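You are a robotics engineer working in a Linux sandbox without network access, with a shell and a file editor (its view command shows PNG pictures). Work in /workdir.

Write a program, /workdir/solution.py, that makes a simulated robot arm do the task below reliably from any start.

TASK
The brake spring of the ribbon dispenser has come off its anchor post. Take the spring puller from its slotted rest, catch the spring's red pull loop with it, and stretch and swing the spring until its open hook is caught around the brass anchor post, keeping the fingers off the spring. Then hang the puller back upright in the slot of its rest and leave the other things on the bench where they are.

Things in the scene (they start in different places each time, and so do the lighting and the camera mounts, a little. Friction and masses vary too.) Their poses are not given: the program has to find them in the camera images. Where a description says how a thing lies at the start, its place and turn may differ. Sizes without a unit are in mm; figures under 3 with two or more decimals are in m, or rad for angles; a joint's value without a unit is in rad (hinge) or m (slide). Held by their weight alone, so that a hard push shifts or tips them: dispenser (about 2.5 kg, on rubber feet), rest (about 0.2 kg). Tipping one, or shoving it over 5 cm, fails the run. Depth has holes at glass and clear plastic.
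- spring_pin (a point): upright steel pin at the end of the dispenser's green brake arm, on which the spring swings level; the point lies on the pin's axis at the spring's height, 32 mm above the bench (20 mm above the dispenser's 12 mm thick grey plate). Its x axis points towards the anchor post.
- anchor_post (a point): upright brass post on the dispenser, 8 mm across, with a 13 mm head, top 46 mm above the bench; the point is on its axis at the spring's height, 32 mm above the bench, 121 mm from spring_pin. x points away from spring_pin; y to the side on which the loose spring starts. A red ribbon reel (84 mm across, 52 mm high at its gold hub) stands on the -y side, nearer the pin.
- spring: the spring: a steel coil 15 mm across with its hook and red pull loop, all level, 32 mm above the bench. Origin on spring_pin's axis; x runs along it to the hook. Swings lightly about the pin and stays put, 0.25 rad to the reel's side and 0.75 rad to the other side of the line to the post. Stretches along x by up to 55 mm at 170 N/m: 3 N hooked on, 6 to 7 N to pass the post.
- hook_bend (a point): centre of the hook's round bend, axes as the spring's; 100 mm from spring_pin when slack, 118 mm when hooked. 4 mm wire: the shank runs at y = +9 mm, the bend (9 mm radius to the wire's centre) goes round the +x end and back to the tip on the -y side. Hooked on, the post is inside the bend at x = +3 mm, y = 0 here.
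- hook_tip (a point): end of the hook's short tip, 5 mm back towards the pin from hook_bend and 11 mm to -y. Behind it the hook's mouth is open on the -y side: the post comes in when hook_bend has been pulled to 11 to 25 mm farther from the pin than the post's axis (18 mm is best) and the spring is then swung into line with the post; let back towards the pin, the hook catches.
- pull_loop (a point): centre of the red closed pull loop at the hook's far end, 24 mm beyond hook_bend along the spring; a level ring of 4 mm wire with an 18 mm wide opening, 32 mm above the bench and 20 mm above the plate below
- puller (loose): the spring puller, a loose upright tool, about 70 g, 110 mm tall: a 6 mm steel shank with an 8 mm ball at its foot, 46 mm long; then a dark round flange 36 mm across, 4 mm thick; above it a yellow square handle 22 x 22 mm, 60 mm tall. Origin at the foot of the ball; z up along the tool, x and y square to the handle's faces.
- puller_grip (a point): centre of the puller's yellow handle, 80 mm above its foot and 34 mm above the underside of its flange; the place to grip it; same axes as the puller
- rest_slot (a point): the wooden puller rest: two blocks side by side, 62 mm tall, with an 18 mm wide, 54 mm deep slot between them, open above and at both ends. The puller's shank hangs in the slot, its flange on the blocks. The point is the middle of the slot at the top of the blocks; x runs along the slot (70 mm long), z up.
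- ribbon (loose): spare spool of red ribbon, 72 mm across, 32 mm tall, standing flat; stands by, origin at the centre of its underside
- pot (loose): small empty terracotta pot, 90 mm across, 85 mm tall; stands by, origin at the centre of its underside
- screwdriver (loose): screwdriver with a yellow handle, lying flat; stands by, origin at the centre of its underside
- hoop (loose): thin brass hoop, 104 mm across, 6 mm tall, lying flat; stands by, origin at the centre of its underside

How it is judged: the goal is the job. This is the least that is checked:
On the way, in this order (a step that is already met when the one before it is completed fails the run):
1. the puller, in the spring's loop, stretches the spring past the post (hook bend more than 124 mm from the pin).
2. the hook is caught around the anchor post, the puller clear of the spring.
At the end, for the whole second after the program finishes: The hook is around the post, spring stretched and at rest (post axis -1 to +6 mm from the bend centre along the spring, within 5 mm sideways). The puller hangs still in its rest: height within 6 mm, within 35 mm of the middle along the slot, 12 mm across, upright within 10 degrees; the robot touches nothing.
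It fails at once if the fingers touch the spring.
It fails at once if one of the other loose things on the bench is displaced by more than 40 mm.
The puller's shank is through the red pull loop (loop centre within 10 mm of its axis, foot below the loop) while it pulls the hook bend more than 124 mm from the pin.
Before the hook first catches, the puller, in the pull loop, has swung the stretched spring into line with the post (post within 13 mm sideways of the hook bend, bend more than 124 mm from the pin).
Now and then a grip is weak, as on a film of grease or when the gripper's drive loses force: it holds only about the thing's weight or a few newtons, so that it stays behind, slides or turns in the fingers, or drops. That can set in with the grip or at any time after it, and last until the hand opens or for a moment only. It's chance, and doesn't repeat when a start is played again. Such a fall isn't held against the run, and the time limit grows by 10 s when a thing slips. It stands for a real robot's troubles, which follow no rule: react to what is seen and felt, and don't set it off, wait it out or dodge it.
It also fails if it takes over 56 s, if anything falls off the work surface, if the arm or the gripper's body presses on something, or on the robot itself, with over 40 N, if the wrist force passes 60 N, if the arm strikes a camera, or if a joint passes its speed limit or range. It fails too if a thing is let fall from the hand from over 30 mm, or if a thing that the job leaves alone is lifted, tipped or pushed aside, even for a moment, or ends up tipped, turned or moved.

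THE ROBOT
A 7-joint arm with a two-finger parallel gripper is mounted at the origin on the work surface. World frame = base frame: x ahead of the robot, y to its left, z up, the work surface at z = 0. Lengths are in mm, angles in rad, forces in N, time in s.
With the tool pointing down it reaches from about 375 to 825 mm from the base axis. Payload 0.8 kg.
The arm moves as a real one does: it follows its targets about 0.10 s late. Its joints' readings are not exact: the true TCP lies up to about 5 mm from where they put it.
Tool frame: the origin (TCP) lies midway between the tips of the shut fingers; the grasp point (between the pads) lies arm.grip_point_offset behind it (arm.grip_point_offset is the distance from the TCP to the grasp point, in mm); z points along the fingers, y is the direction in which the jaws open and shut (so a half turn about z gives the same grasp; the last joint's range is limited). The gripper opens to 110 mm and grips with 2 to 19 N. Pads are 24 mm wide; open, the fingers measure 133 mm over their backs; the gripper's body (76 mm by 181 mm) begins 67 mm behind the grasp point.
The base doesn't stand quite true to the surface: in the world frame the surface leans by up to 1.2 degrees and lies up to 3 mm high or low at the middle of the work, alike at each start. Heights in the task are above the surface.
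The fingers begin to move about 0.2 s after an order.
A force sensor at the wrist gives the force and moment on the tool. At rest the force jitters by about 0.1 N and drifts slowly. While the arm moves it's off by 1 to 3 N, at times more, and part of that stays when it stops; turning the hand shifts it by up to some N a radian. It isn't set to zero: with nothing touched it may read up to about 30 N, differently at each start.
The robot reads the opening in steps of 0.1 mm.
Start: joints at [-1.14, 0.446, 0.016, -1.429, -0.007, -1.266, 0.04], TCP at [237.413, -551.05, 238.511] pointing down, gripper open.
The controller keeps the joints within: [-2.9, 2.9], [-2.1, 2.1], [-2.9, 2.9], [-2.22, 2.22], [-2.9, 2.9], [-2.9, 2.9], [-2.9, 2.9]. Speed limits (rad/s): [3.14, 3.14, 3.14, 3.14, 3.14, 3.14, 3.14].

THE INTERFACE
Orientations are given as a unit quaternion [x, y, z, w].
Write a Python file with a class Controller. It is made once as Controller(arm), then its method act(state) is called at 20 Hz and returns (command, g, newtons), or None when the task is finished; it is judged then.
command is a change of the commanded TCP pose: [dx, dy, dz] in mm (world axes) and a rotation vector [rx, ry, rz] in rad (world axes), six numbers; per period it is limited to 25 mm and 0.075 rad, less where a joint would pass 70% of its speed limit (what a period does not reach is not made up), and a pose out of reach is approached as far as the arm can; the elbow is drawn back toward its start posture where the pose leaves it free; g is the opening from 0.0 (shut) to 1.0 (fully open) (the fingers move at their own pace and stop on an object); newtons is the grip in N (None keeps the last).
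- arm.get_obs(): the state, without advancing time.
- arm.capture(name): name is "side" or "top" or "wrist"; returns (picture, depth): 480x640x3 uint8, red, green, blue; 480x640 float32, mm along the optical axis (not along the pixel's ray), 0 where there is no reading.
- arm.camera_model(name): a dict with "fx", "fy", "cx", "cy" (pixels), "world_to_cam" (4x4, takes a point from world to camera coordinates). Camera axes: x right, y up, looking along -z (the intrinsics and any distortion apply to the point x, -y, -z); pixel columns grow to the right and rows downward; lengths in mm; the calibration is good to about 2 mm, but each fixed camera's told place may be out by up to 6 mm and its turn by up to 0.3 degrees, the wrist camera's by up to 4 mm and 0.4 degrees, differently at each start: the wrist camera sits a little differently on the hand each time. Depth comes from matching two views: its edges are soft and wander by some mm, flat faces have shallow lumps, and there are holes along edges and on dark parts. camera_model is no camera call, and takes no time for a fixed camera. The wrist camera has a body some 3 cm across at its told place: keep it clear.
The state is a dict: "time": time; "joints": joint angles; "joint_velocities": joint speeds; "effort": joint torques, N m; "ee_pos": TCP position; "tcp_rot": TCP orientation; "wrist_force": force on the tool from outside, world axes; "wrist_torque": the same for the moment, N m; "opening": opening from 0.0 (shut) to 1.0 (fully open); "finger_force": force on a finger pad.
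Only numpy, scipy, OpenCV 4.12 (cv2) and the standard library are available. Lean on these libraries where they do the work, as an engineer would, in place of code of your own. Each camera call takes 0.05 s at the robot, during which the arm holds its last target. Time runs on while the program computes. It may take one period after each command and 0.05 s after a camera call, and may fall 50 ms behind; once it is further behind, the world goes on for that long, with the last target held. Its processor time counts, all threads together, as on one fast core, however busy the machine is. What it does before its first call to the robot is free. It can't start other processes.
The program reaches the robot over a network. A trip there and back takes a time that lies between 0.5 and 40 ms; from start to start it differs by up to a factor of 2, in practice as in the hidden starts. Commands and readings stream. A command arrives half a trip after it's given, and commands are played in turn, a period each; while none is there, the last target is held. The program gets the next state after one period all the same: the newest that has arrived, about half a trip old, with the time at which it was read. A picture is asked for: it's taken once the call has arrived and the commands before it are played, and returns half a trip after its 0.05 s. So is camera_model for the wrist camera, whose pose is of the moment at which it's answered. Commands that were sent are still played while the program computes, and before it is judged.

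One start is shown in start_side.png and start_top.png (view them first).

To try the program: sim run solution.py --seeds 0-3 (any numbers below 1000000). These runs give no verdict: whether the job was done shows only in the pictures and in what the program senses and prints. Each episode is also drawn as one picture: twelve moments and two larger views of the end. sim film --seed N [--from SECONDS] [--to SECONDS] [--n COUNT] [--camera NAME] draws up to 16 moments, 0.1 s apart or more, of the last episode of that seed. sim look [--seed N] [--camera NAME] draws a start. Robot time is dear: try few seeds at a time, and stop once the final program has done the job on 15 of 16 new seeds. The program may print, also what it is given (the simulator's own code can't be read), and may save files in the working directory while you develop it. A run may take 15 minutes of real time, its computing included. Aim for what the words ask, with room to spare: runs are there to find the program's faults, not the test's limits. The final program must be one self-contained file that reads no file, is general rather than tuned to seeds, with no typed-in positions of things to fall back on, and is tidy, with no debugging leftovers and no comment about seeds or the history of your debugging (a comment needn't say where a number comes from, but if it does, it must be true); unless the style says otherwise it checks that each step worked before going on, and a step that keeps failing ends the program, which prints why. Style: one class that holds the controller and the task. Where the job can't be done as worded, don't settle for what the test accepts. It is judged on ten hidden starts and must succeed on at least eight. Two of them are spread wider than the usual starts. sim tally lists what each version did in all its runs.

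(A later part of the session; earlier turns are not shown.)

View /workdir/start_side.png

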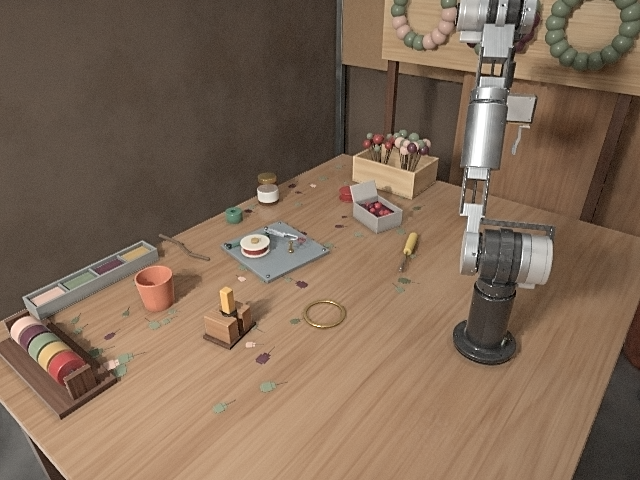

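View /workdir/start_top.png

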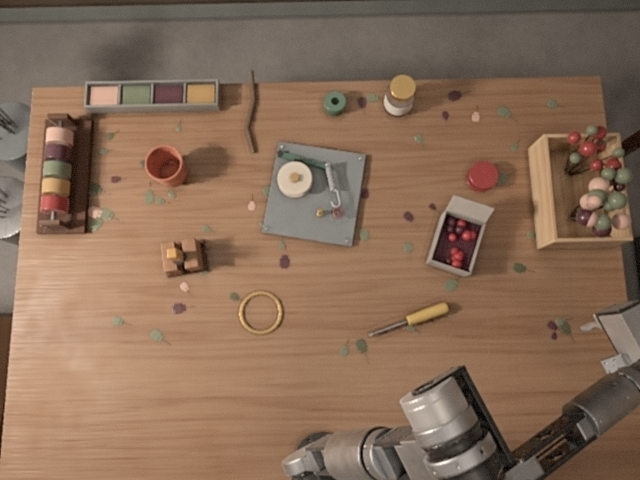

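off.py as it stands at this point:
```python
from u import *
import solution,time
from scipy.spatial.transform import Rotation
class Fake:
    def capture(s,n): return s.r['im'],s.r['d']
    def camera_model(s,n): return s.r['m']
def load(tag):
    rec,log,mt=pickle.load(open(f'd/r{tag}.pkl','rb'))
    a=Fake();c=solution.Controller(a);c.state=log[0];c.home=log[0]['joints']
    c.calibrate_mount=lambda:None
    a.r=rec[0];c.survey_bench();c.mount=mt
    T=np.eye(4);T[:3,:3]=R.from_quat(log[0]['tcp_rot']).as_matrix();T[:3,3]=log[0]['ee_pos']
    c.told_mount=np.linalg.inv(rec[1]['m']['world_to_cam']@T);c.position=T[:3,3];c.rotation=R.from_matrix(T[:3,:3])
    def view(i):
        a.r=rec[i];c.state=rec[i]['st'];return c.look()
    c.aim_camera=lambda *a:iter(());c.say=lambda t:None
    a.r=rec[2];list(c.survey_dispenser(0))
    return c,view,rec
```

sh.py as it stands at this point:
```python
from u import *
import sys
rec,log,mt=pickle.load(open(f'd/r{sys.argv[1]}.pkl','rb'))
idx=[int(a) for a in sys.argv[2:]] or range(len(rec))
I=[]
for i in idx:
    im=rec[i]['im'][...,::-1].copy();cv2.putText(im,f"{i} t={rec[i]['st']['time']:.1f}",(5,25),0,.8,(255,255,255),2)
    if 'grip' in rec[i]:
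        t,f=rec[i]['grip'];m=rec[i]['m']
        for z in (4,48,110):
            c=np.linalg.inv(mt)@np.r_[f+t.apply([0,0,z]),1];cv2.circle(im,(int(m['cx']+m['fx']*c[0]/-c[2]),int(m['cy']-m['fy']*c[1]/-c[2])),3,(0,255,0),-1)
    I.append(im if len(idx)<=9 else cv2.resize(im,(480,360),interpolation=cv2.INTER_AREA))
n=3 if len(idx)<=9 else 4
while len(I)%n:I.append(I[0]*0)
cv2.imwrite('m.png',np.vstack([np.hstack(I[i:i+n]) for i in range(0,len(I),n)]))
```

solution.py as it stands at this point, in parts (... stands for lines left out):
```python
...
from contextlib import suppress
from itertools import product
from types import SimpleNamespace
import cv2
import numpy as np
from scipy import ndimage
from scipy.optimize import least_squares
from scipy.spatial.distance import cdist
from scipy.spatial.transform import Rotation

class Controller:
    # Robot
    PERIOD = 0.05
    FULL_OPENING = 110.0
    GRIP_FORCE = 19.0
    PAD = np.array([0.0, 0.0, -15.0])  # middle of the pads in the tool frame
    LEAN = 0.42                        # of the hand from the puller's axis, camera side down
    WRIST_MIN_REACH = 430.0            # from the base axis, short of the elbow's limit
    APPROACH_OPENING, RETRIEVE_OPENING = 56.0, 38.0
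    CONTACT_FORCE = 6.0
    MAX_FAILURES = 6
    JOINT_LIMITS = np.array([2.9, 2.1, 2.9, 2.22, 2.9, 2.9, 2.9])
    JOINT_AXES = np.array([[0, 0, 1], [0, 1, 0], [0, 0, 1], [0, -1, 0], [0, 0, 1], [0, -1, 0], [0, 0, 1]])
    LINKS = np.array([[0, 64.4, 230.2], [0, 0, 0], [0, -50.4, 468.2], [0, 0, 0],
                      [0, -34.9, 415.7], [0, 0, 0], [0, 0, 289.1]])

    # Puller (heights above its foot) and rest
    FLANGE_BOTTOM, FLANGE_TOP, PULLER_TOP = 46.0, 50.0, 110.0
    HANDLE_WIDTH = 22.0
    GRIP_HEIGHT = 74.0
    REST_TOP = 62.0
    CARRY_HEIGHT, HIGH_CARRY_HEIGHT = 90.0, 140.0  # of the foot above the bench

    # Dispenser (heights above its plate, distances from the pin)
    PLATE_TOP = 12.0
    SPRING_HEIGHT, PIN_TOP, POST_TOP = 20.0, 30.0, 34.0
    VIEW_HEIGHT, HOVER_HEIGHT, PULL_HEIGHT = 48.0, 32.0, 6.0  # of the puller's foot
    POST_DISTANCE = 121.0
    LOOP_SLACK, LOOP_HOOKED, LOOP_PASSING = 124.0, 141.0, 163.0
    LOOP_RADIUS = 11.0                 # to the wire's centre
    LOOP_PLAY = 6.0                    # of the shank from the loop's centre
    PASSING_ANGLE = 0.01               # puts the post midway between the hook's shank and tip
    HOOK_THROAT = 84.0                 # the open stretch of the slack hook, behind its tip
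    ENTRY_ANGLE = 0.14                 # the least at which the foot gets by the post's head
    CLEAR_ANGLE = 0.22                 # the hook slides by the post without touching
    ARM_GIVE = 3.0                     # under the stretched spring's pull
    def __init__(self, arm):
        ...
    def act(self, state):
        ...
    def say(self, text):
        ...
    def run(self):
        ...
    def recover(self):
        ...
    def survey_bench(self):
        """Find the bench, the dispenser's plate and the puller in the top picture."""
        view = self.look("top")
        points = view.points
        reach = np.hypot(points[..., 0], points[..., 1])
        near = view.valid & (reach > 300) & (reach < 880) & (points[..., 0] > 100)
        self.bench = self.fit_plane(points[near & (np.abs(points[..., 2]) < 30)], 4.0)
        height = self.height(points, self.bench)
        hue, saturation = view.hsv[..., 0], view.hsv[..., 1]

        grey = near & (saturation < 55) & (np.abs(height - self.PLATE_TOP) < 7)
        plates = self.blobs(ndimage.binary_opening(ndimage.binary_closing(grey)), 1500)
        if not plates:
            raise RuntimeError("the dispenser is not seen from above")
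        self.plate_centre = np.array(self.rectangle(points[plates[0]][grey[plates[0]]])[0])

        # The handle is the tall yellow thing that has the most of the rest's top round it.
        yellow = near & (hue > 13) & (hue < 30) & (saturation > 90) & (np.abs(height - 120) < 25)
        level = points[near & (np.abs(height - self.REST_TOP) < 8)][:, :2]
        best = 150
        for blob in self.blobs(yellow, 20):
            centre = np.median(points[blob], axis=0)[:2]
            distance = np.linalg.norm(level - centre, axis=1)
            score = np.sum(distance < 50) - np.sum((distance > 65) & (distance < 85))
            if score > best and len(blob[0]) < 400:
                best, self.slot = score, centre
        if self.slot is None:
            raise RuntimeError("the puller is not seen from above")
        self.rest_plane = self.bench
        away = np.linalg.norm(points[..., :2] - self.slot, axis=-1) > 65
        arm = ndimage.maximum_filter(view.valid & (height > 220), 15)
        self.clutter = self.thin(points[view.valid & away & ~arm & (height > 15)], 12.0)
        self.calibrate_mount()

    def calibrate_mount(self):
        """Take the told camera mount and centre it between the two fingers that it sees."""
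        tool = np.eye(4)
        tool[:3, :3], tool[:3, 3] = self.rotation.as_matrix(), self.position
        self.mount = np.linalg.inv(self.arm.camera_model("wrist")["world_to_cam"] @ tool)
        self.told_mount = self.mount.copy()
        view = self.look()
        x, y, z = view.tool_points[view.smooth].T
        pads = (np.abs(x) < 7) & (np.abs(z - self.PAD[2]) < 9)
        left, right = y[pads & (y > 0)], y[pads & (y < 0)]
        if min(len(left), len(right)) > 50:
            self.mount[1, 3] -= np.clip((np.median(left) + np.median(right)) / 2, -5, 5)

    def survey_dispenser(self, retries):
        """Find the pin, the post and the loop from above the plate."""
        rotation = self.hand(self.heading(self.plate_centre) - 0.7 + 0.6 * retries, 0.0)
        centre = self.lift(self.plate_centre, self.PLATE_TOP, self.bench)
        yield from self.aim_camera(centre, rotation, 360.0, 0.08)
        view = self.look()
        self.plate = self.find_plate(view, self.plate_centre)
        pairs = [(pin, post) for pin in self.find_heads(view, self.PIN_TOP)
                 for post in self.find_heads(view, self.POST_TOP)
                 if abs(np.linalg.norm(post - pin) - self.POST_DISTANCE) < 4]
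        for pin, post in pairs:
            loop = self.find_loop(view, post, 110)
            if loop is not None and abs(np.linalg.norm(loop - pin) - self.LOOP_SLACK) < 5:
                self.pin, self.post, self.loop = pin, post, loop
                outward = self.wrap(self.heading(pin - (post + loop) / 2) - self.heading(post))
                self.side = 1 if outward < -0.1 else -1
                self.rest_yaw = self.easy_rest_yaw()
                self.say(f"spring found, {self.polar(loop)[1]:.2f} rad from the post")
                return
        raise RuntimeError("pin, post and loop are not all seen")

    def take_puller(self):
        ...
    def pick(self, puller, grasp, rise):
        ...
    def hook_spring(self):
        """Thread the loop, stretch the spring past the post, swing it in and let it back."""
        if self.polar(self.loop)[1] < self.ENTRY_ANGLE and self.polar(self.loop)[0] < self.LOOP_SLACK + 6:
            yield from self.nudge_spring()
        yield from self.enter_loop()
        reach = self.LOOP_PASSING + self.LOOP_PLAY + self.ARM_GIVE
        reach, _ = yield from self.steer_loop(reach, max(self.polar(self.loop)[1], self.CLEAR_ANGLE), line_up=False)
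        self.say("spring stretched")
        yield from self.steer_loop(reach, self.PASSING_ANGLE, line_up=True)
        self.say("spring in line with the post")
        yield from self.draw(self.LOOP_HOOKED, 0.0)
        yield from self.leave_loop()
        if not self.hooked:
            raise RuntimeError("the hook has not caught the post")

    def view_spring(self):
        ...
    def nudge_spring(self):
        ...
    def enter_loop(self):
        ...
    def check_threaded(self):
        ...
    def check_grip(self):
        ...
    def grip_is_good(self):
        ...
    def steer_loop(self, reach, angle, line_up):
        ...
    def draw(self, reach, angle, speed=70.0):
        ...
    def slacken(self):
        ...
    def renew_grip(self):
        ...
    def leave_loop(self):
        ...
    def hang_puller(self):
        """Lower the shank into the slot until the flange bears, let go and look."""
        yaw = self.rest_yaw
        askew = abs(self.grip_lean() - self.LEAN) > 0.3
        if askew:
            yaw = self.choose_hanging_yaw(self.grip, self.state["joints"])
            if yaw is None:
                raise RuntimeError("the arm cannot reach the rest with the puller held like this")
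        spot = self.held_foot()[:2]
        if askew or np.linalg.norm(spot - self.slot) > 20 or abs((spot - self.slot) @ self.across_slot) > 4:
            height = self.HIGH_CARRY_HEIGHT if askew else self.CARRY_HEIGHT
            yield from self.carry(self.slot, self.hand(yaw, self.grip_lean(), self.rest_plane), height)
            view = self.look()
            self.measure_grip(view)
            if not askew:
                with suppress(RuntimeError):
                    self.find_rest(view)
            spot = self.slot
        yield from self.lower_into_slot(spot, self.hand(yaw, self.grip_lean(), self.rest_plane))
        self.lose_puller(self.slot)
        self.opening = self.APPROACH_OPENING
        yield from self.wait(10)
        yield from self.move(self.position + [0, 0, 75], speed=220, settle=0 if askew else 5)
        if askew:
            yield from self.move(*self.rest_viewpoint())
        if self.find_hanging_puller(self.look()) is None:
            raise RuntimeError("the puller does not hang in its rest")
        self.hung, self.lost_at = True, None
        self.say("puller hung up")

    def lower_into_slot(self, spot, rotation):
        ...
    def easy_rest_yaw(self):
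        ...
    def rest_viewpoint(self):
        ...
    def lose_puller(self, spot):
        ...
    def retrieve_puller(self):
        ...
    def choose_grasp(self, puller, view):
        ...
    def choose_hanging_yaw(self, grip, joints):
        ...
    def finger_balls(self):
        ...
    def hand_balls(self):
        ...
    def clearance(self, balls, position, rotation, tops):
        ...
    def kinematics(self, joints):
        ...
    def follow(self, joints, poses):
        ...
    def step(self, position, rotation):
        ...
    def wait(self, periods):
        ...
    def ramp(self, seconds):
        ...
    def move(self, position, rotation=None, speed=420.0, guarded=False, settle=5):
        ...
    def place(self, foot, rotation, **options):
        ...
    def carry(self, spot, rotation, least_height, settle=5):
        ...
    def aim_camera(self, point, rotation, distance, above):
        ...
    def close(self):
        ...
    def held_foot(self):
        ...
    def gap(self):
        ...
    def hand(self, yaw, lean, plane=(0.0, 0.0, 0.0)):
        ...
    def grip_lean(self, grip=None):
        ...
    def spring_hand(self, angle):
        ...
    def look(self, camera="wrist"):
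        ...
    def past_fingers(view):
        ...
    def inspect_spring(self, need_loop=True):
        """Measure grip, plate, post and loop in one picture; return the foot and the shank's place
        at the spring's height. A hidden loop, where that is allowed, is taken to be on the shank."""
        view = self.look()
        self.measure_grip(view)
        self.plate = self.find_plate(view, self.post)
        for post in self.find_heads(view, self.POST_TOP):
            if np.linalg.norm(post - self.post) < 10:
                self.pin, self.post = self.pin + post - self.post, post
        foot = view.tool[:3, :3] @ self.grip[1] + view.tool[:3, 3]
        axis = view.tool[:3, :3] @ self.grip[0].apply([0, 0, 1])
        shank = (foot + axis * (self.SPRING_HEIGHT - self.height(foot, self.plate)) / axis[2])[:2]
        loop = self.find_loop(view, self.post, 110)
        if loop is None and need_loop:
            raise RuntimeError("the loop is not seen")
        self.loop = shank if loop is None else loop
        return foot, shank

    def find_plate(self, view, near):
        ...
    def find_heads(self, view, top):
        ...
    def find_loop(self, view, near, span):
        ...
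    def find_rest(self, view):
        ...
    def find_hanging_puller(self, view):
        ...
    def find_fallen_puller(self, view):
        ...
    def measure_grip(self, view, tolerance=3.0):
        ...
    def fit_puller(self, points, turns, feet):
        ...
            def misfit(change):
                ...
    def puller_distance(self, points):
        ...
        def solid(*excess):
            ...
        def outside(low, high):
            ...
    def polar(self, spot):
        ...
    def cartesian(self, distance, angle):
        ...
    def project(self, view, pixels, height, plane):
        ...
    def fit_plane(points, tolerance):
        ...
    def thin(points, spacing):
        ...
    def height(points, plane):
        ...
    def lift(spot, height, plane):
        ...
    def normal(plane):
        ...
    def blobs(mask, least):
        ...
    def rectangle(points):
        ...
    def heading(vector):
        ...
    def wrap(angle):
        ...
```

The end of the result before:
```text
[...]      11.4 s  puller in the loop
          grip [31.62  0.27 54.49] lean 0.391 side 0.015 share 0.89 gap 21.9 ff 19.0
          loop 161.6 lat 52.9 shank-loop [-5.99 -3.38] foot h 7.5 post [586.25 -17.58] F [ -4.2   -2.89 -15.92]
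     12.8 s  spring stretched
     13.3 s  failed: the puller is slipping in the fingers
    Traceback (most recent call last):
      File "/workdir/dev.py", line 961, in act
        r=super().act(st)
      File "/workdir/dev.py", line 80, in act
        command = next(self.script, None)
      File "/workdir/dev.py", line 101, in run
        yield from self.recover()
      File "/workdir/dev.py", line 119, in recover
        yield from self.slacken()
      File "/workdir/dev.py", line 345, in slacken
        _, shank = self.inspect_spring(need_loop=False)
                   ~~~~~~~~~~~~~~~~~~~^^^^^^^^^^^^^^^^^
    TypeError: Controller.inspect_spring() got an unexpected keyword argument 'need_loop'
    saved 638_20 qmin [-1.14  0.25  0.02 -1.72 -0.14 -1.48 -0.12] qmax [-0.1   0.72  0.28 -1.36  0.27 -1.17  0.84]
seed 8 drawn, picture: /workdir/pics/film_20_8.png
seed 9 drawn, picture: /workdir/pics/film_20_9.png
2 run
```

```bash
cd /workdir; sed -i 's/def inspect_spring(s,\*a):/def inspect_spring(s,*a,**kw):/; s/inspect_spring(\*a);/inspect_spring(*a,**kw);/' dbg.txt; cat > t3.py <<'E'
from off import *
pan=[]
for f in sorted(glob.glob('d/r*.pkl')):
    tag=f[3:-4]
    try:c,view,rec=load(tag)
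    except Exception as e: print(tag,e);continue
    v=view(1);x,y,z=v.tool_points[v.smooth].T
    k=(z<5)&(z>-45)
    front=np.median(x[k&(abs(y)>59)&(abs(y)<64)&(z>-28)&(z<-12)&(x>4)])
    led=k&(abs(y)<57.5)&(abs(y)>54.5)&(abs(x-front+12)<8)&(z<-22)
    h,e=np.histogram(z[led],np.arange(-38,-22,.5));zl=e[np.convolve(h,[1,1,1],'same').argmax()]+.25
    print(tag,'dy %.2f'%(c.mount[1,3]-c.told_mount[1,3]),'front %.2f ledge %.2f %.2f n %d'%(front,zl,np.median(z[led]),led.sum()),'tipz %.1f'%np.percentile(z[z<15],99.7),c.told_mount[:3,3])
    I=np.zeros((480,300,3),'u1')
    for a,b in zip(abs(y[k]),z[k]):
        if 45<a<75:I[int((b+50)*8),int((a-45)*8)]=255
    pan.append(I)
cv2.imwrite('m.png',np.hstack(pan[:6]))
E
python3 t3.py
```

View /workdir/m.png

```text
518_-12 dy -0.63 front 9.18 ledge -29.25 -28.98 n 2466 tipz -5.2 [  72.332   -0.653 -150.955]
521_38 dy -0.01 front 8.61 ledge -28.25 -28.63 n 2617 tipz -4.2 [  72.326   -0.649 -150.963]
523_-16 dy 3.33 front 9.91 ledge -28.75 -28.95 n 2762 tipz -4.9 [  72.332   -0.655 -150.963]
547_35 dy 0.63 front 11.36 ledge -29.25 -29.24 n 2524 tipz -5.7 [  72.33    -0.652 -150.959]
548_99 dy -0.61 front 11.14 ledge -31.25 -30.68 n 2773 tipz -7.0 [  72.332   -0.66  -150.956]
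577_-23 dy 1.86 front 11.38 ledge -29.25 -29.25 n 2491 tipz -5.4 [  72.338   -0.661 -150.968]
586_-1 dy 0.71 front 12.20 ledge -25.25 -25.44 n 1939 tipz -1.4 [  72.331   -0.653 -150.959]
619_-27 dy 2.03 front 10.28 ledge -28.75 -28.39 n 2204 tipz -4.7 [  72.327   -0.662 -150.958]
631_54 dy -0.33 front 13.79 ledge -26.25 -26.11 n 1911 tipz -2.5 [  72.332   -0.651 -150.963]
638_20 dy -0.83 front 11.35 ledge -29.75 -29.42 n 2622 tipz -5.4 [  72.323   -0.646 -150.953]
```

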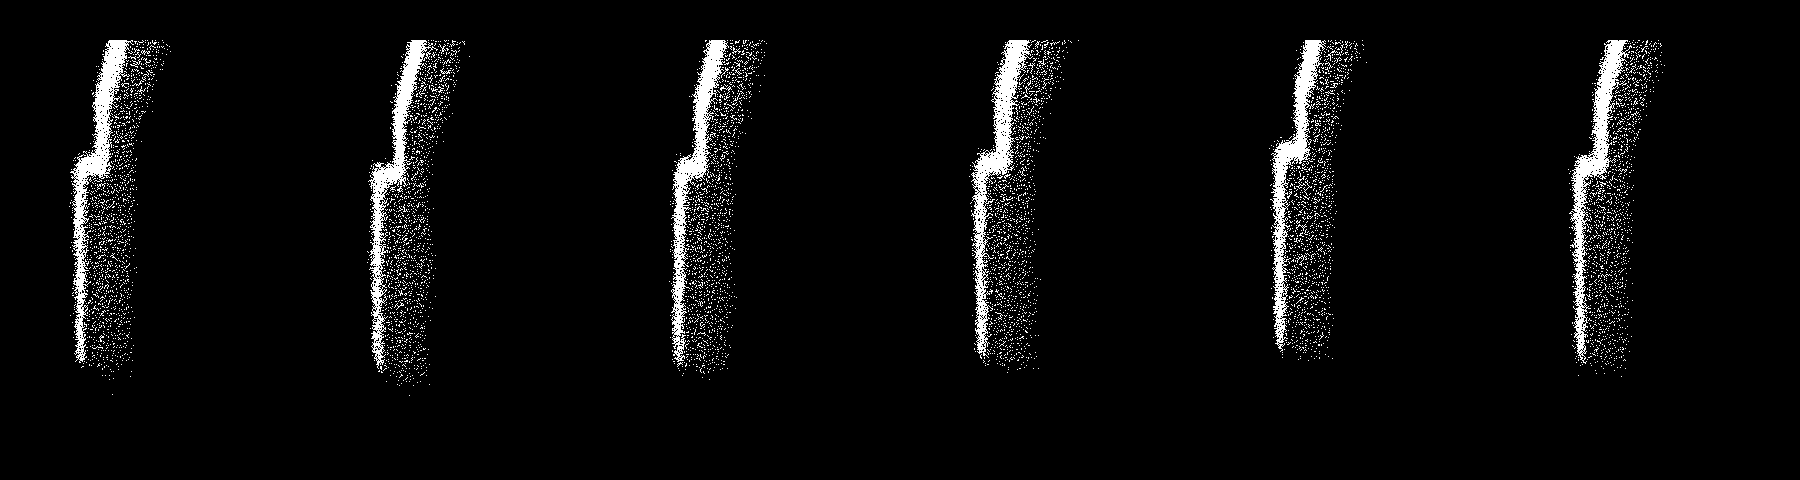

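```bash
cd /workdir; cat > p7.py <<'E'
exec(open('ed.py').read())
fn('calibrate_mount','''
    def calibrate_mount(self):
        """Take the told camera mount and shift it so that the open fingers are seen where they are."""
        tool = np.eye(4)
        tool[:3, :3] = Rotation.from_quat(self.state["tcp_rot"]).as_matrix()
        tool[:3, 3] = self.state["ee_pos"]
        self.told_mount = np.linalg.inv(self.arm.camera_model("wrist")["world_to_cam"] @ tool)
        self.mount = self.told_mount.copy()
        view = self.look()
        x, y, z = view.tool_points[view.smooth].T
        pads = (np.abs(x) < 6) & (np.abs(z - self.PAD[2]) < 9)
        left, right = y[pads & (y > 0)], y[pads & (y < 0)]
        if min(len(left), len(right)) < 50:
            return
        middle = (np.median(left) + np.median(right)) / 2
        outward = np.abs(y - middle) - self.gap() / 2
        flank = x[(outward > 4) & (outward < 9) & (x > 4) & (np.abs(z + 20) < 8)]
        ledge = z[(outward > -0.5) & (outward < 2.5) & (np.abs(x) < 8) & (np.abs(z - self.PAD_END) < 7)]
        if min(len(flank), len(ledge)) > 50:
            seen = [np.median(flank) - self.FINGER_FLANK, middle, np.median(ledge) - self.PAD_END]
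            self.mount[:3, 3] -= np.clip(seen, -4.5, 4.5)
''')
rep("    LEAN = 0.42 ","    FINGER_FLANK, PAD_END = 11.0, -28.5  # tool x of a finger's side, tool z of its pad's inner end\n    LEAN = 0.42 ")
rep("GRIP_HEIGHT = 74.0","GRIP_HEIGHT = 71.0")
rep("48.0, 32.0, 6.0","48.0, 32.0, 5.0")
rep("124.0, 141.0, 163.0","124.0, 142.0, 162.0")
rep("                self.pin, self.post, self.loop = pin, post, loop\n","""                self.post, self.loop = post, loop
                self.pin = post + (pin - post) * self.POST_DISTANCE / np.linalg.norm(pin - post)
""")
rep('''        self.measure_grip(view)
        self.plate =''','''        self.measure_grip(view, tolerance=6.0)
        self.plate =''')
rep("yield from self.draw(self.LOOP_HOOKED, 0.0)","yield from self.draw(self.LOOP_HOOKED - 1, 0.0)")
open('solution.py','w').write(s)
E
python3 p7.py; (cat solution.py dbg.txt; echo "INJECT=weak('spring stretched',0.4)") > dev.py; sim run dev.py --seeds 8-9
```

```text
seed 8: ran (54.78 s, 1.57 s of it while the program computed)
  peaks (forces smoothed over 0.04 s; joint_speed as a share of its limit): {'wrist_N': 6.99, 'joint_speed': 0.66}
  printed:
      2.9 s  spring found, 0.50 rad from the post
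          rest [510.82 357.46] [0.4  0.92]
          grip [28.69  0.54 49.62] lean 0.412 side -0.022 share 0.97 gap 22.1 ff 18.9
      7.4 s  puller taken
          grip [28.72  0.43 49.54] lean 0.413 side -0.021 share 0.92 gap 22.1 ff 18.9
          loop 123.8 lat 60.2 shank-loop [-41.73  55.65] foot h 48.4 post [573.14 -58.25] F [-0.31  1.49 14.07]
          grip [28.84  0.46 49.64] lean 0.414 side -0.021 share 0.86 gap 22.1 ff 18.9
          loop 123.8 lat 59.8 shank-loop [ 1.33 -0.94] foot h 33.5 post [573.14 -58.25] F [ 0.44  0.72 14.51]
          grip [28.69  0.53 49.6 ] lean 0.413 side -0.020 share 0.85 gap 22.1 ff 18.9
          loop 123.1 lat 60.2 shank-loop [-0.81 -0.2 ] foot h 5.1 post [573.14 -58.25] F [ 0.56  0.77 14.06]
     11.6 s  puller in the loop
          grip [28.36  0.11 49.75] lean 0.408 side -0.015 share 0.88 gap 22.1 ff 19.0
          loop 161.4 lat 59.6 shank-loop [-5.89 -3.73] foot h 6.4 post [573.79 -58.78] F [ 5.65  4.87 13.1 ]
     13.1 s  spring stretched
     13.6 s  failed: the puller is slipping in the fingers
          grip [ 21.92 -47.53  48.88] lean 0.333 side 0.578 share 0.99 gap 33.0 ff 2.8
          loop 129.7 lat 52.3 shank-loop [-3.2  -0.87] foot h 9.5 post [573.42 -58.07] F [ 2.42  1.04 16.62]
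          ! 13.81 gap 42.2 ff 1.9
          ! 14.21 gap 45.2 ff 1.7
          grip [ 15.94 -60.47  56.63] lean 0.209 side 0.673 share 0.96 gap 44.3 ff 1.7
          loop 125.7 lat 48.9 shank-loop [-4.73 -2.08] foot h 4.8 post [575.15 -57.47] F [ 1.2   1.06 14.91]
     15.6 s  failed: the puller has left the fingers
     17.7 s  fallen puller found
          fallen foot [591.8  -53.08  21.23] axis [-0.49 -0.77  0.42] x [0.22 0.36 0.91]
          cpu 0.19
          grasp [ 559.25 -104.6    42.66] z [ 0.36  0.55 -0.75] x [0.39 0.64 0.66]
          grip [ 1.17  1.17 64.35] lean 0.052 side 0.005 share 0.98 gap 21.9 ff 19.0
     22.3 s  puller picked up
          grip [ 0.77  0.21 64.48] lean 0.044 side 0.015 share 0.97 gap 21.9 ff 19.0
          rest [509.89 358.86] [0.4  0.92]
     29.2 s  puller hung up
          rest [509.77 358.66] [0.39 0.92]
          grip [27.92  0.08 50.8 ] lean 0.410 side -0.020 share 0.97 gap 21.9 ff 19.0
     32.6 s  puller taken
          grip [28.08  0.28 50.77] lean 0.413 side -0.021 share 0.91 gap 21.9 ff 19.0
          loop 124.3 lat 12.3 shank-loop [-15.46  14.79] foot h 47.0 post [572.97 -57.56] F [ 0.21  1.15 14.07]
          grip [28.08  0.27 50.75] lean 0.413 side -0.020 share 0.91 gap 21.9 ff 19.0
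          loop 123.8 lat 41.6 shank-loop [-14.33  49.77] foot h 50.4 post [572.41 -57.36] F [-0.6   0.94 14.02]
     39.6 s  spring pushed clear of the post
          grip [27.9   0.38 50.87] lean 0.411 side -0.020 share 0.87 gap 21.9 ff 19.0
          loop 123.5 lat 42.5 shank-loop [0.13 0.21] foot h 33.6 post [572.41 -57.36] F [ 0.05  0.86 14.21]
          grip [28.01  0.37 50.8 ] lean 0.412 side -0.018 share 0.85 gap 21.9 ff 19.0
          loop 123.2 lat 42.3 shank-loop [ 0.09 -0.39] foot h 5.5 post [572.41 -57.36] F [ 0.11  1.11 13.9 ]
     41.5 s  puller in the loop
          grip [28.29  0.43 50.66] lean 0.416 side -0.021 share 0.88 gap 21.9 ff 19.0
          loop 161.5 lat 41.2 shank-loop [-6.2 -2.9] foot h 6.7 post [573.53 -58.77] F [ 5.76  4.29 13.35]
     42.9 s  spring stretched
          grip [28.16  0.42 50.73] lean 0.414 side -0.018 share 0.88 gap 21.9 ff 19.0
          loop 161.2 lat 4.8 shank-loop [-7.04 -0.83] foot h 6.5 post [572.78 -58.45] F [ 6.11  2.71 13.1 ]
          grip [28.11  0.76 50.81] lean 0.413 side -0.020 share 0.89 gap 21.9 ff 19.0
          loop 162.8 lat 2.9 shank-loop [-7.41 -0.62] foot h 6.7 post [573.   -58.46] F [ 5.91  2.32 13.65]
     45.2 s  spring in line with the post
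          grip [28.01 -0.12 50.85] lean 0.411 side -0.015 share 0.80 gap 21.9 ff 19.0
          loop 141.3 lat -0.4 shank-loop [-0.39 -2.52] foot h 5.3 post [573.49 -57.41] F [-0.22  1.06 13.79]
          grip [28.23  0.22 50.68] lean 0.415 side -0.020 share 0.77 gap 21.9 ff 19.0
          grip [27.99  0.15 50.74] lean 0.411 side -0.022 share 0.91 gap 21.9 ff 19.0
          grip [28.15  0.35 50.84] lean 0.413 side -0.021 share 0.93 gap 21.9 ff 19.0
          loop 141.7 lat -0.2 shank-loop [-0.11 10.78] foot h 49.4 post [572.7  -57.48] F [-0.9   1.18 14.14]
     48.1 s  puller out of the loop, spring hooked
          grip [27.94  0.14 50.83] lean 0.410 side -0.021 share 0.96 gap 21.9 ff 19.0
          rest [509.73 355.83] [0.4  0.92]
          rest [509.14 356.9 ] [0.4  0.92]
     53.2 s  puller hung up
     53.2 s  done: the spring is hooked and the puller hangs in its rest
    saved 619_-27 qmin [-1.14  0.23 -0.03 -1.86 -0.16 -1.52 -2.11] qmax [ 0.61  0.78  0.4  -1.19  0.79 -0.78  1.11]
seed 9: ran (28.17 s, 1.04 s of it while the program computed)
  peaks (forces smoothed over 0.04 s; joint_speed as a share of its limit): {'wrist_N': 16.07, 'joint_speed': 0.7}
  printed:
      3.1 s  spring found, 0.46 rad from the post
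          rest [ 417.09 -266.86] [0.47 0.88]
          grip [30.8  -0.14 49.5 ] lean 0.418 side 0.019 share 0.98 gap 21.9 ff 19.0
      7.8 s  puller taken
          grip [30.7  -0.02 49.54] lean 0.417 side 0.017 share 0.91 gap 21.9 ff 19.0
          loop 123.3 lat 54.4 shank-loop [-34.05  55.4 ] foot h 48.9 post [585.96 -15.85] F [ -9.26  -6.58 -15.  ]
          grip [30.72  0.05 49.56] lean 0.418 side 0.018 share 0.88 gap 21.9 ff 19.0
          loop 123.4 lat 53.7 shank-loop [ 2.13 -0.73] foot h 34.3 post [585.96 -15.85] F [ -9.7   -6.59 -15.42]
          grip [30.61 -0.05 49.63] lean 0.416 side 0.018 share 0.87 gap 21.9 ff 19.0
          loop 122.8 lat 53.9 shank-loop [-1.08 -0.47] foot h 5.2 post [585.96 -15.85] F [-10.02  -6.7  -15.27]
     11.6 s  puller in the loop
          grip [30.89  0.37 49.58] lean 0.419 side 0.014 share 0.90 gap 21.9 ff 19.0
          loop 161.0 lat 52.7 shank-loop [-6.03 -3.77] foot h 6.4 post [586.02 -17.41] F [ -4.22  -2.85 -15.97]
     13.0 s  spring stretched
     13.5 s  failed: the puller is slipping in the fingers
          grip [ 24.23 -47.74  48.03] lean 0.338 side 0.582 share 0.99 gap 33.2 ff 2.8
          loop 126.9 lat 45.5 shank-loop [-3.05 -1.36] foot h 10.5 post [583.87 -17.33] F [ -8.3   -4.96 -13.43]
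          grip [ 23.2  -49.23  52.63] lean 0.308 side 0.576 share 0.97 gap 33.2 ff 2.8
          loop 129.1 lat 42.5 shank-loop [-4.7  -2.34] foot h 5.9 post [586.39 -17.08] F [ -8.3   -4.96 -13.43]
          ! 14.03 gap 45.2 ff 1.9
          ! 15.23 gap 0.5 ff 12.2
     15.2 s  failed: the puller has left the fingers
     17.4 s  fallen puller found
          fallen foot [607.35  -2.07  22.53] axis [-0.58 -0.69  0.43] x [-0.05  0.56  0.83]
          cpu 0.18
          grasp [570.07 -49.78  51.02] z [ 0.55  0.4  -0.73] x [0.19 0.79 0.58]
          ! 21.20 gap 28.2 ff 18.0
     22.2 s  failed: the puller is not seen between the fingers
     25.5 s  failed: the puller is not seen between the fingers
     26.1 s  failed: the puller is not seen between the fingers
     26.7 s  failed: the puller is not seen between the fingers
     26.7 s  giving up: too many failed steps
    saved 638_20 qmin [-1.14  0.17 -0.21 -2.07 -0.14 -1.48 -2.67] qmax [ 0.05  0.74  0.38 -1.35  1.26 -0.45  0.84]
seed 8 drawn, picture: /workdir/pics/film_22_8.png
seed 9 drawn, picture: /workdir/pics/film_22_9.png
2 run
```

```bash
cd /workdir; python3 sh.py 638_20 8 9 10 11 12 13 14 15; sim film --seed 9 --from 13 --to 24 --n 16 --camera wrist
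```

View /workdir/m.png

```text
picture: /workdir/pics/part_0_9.png
```

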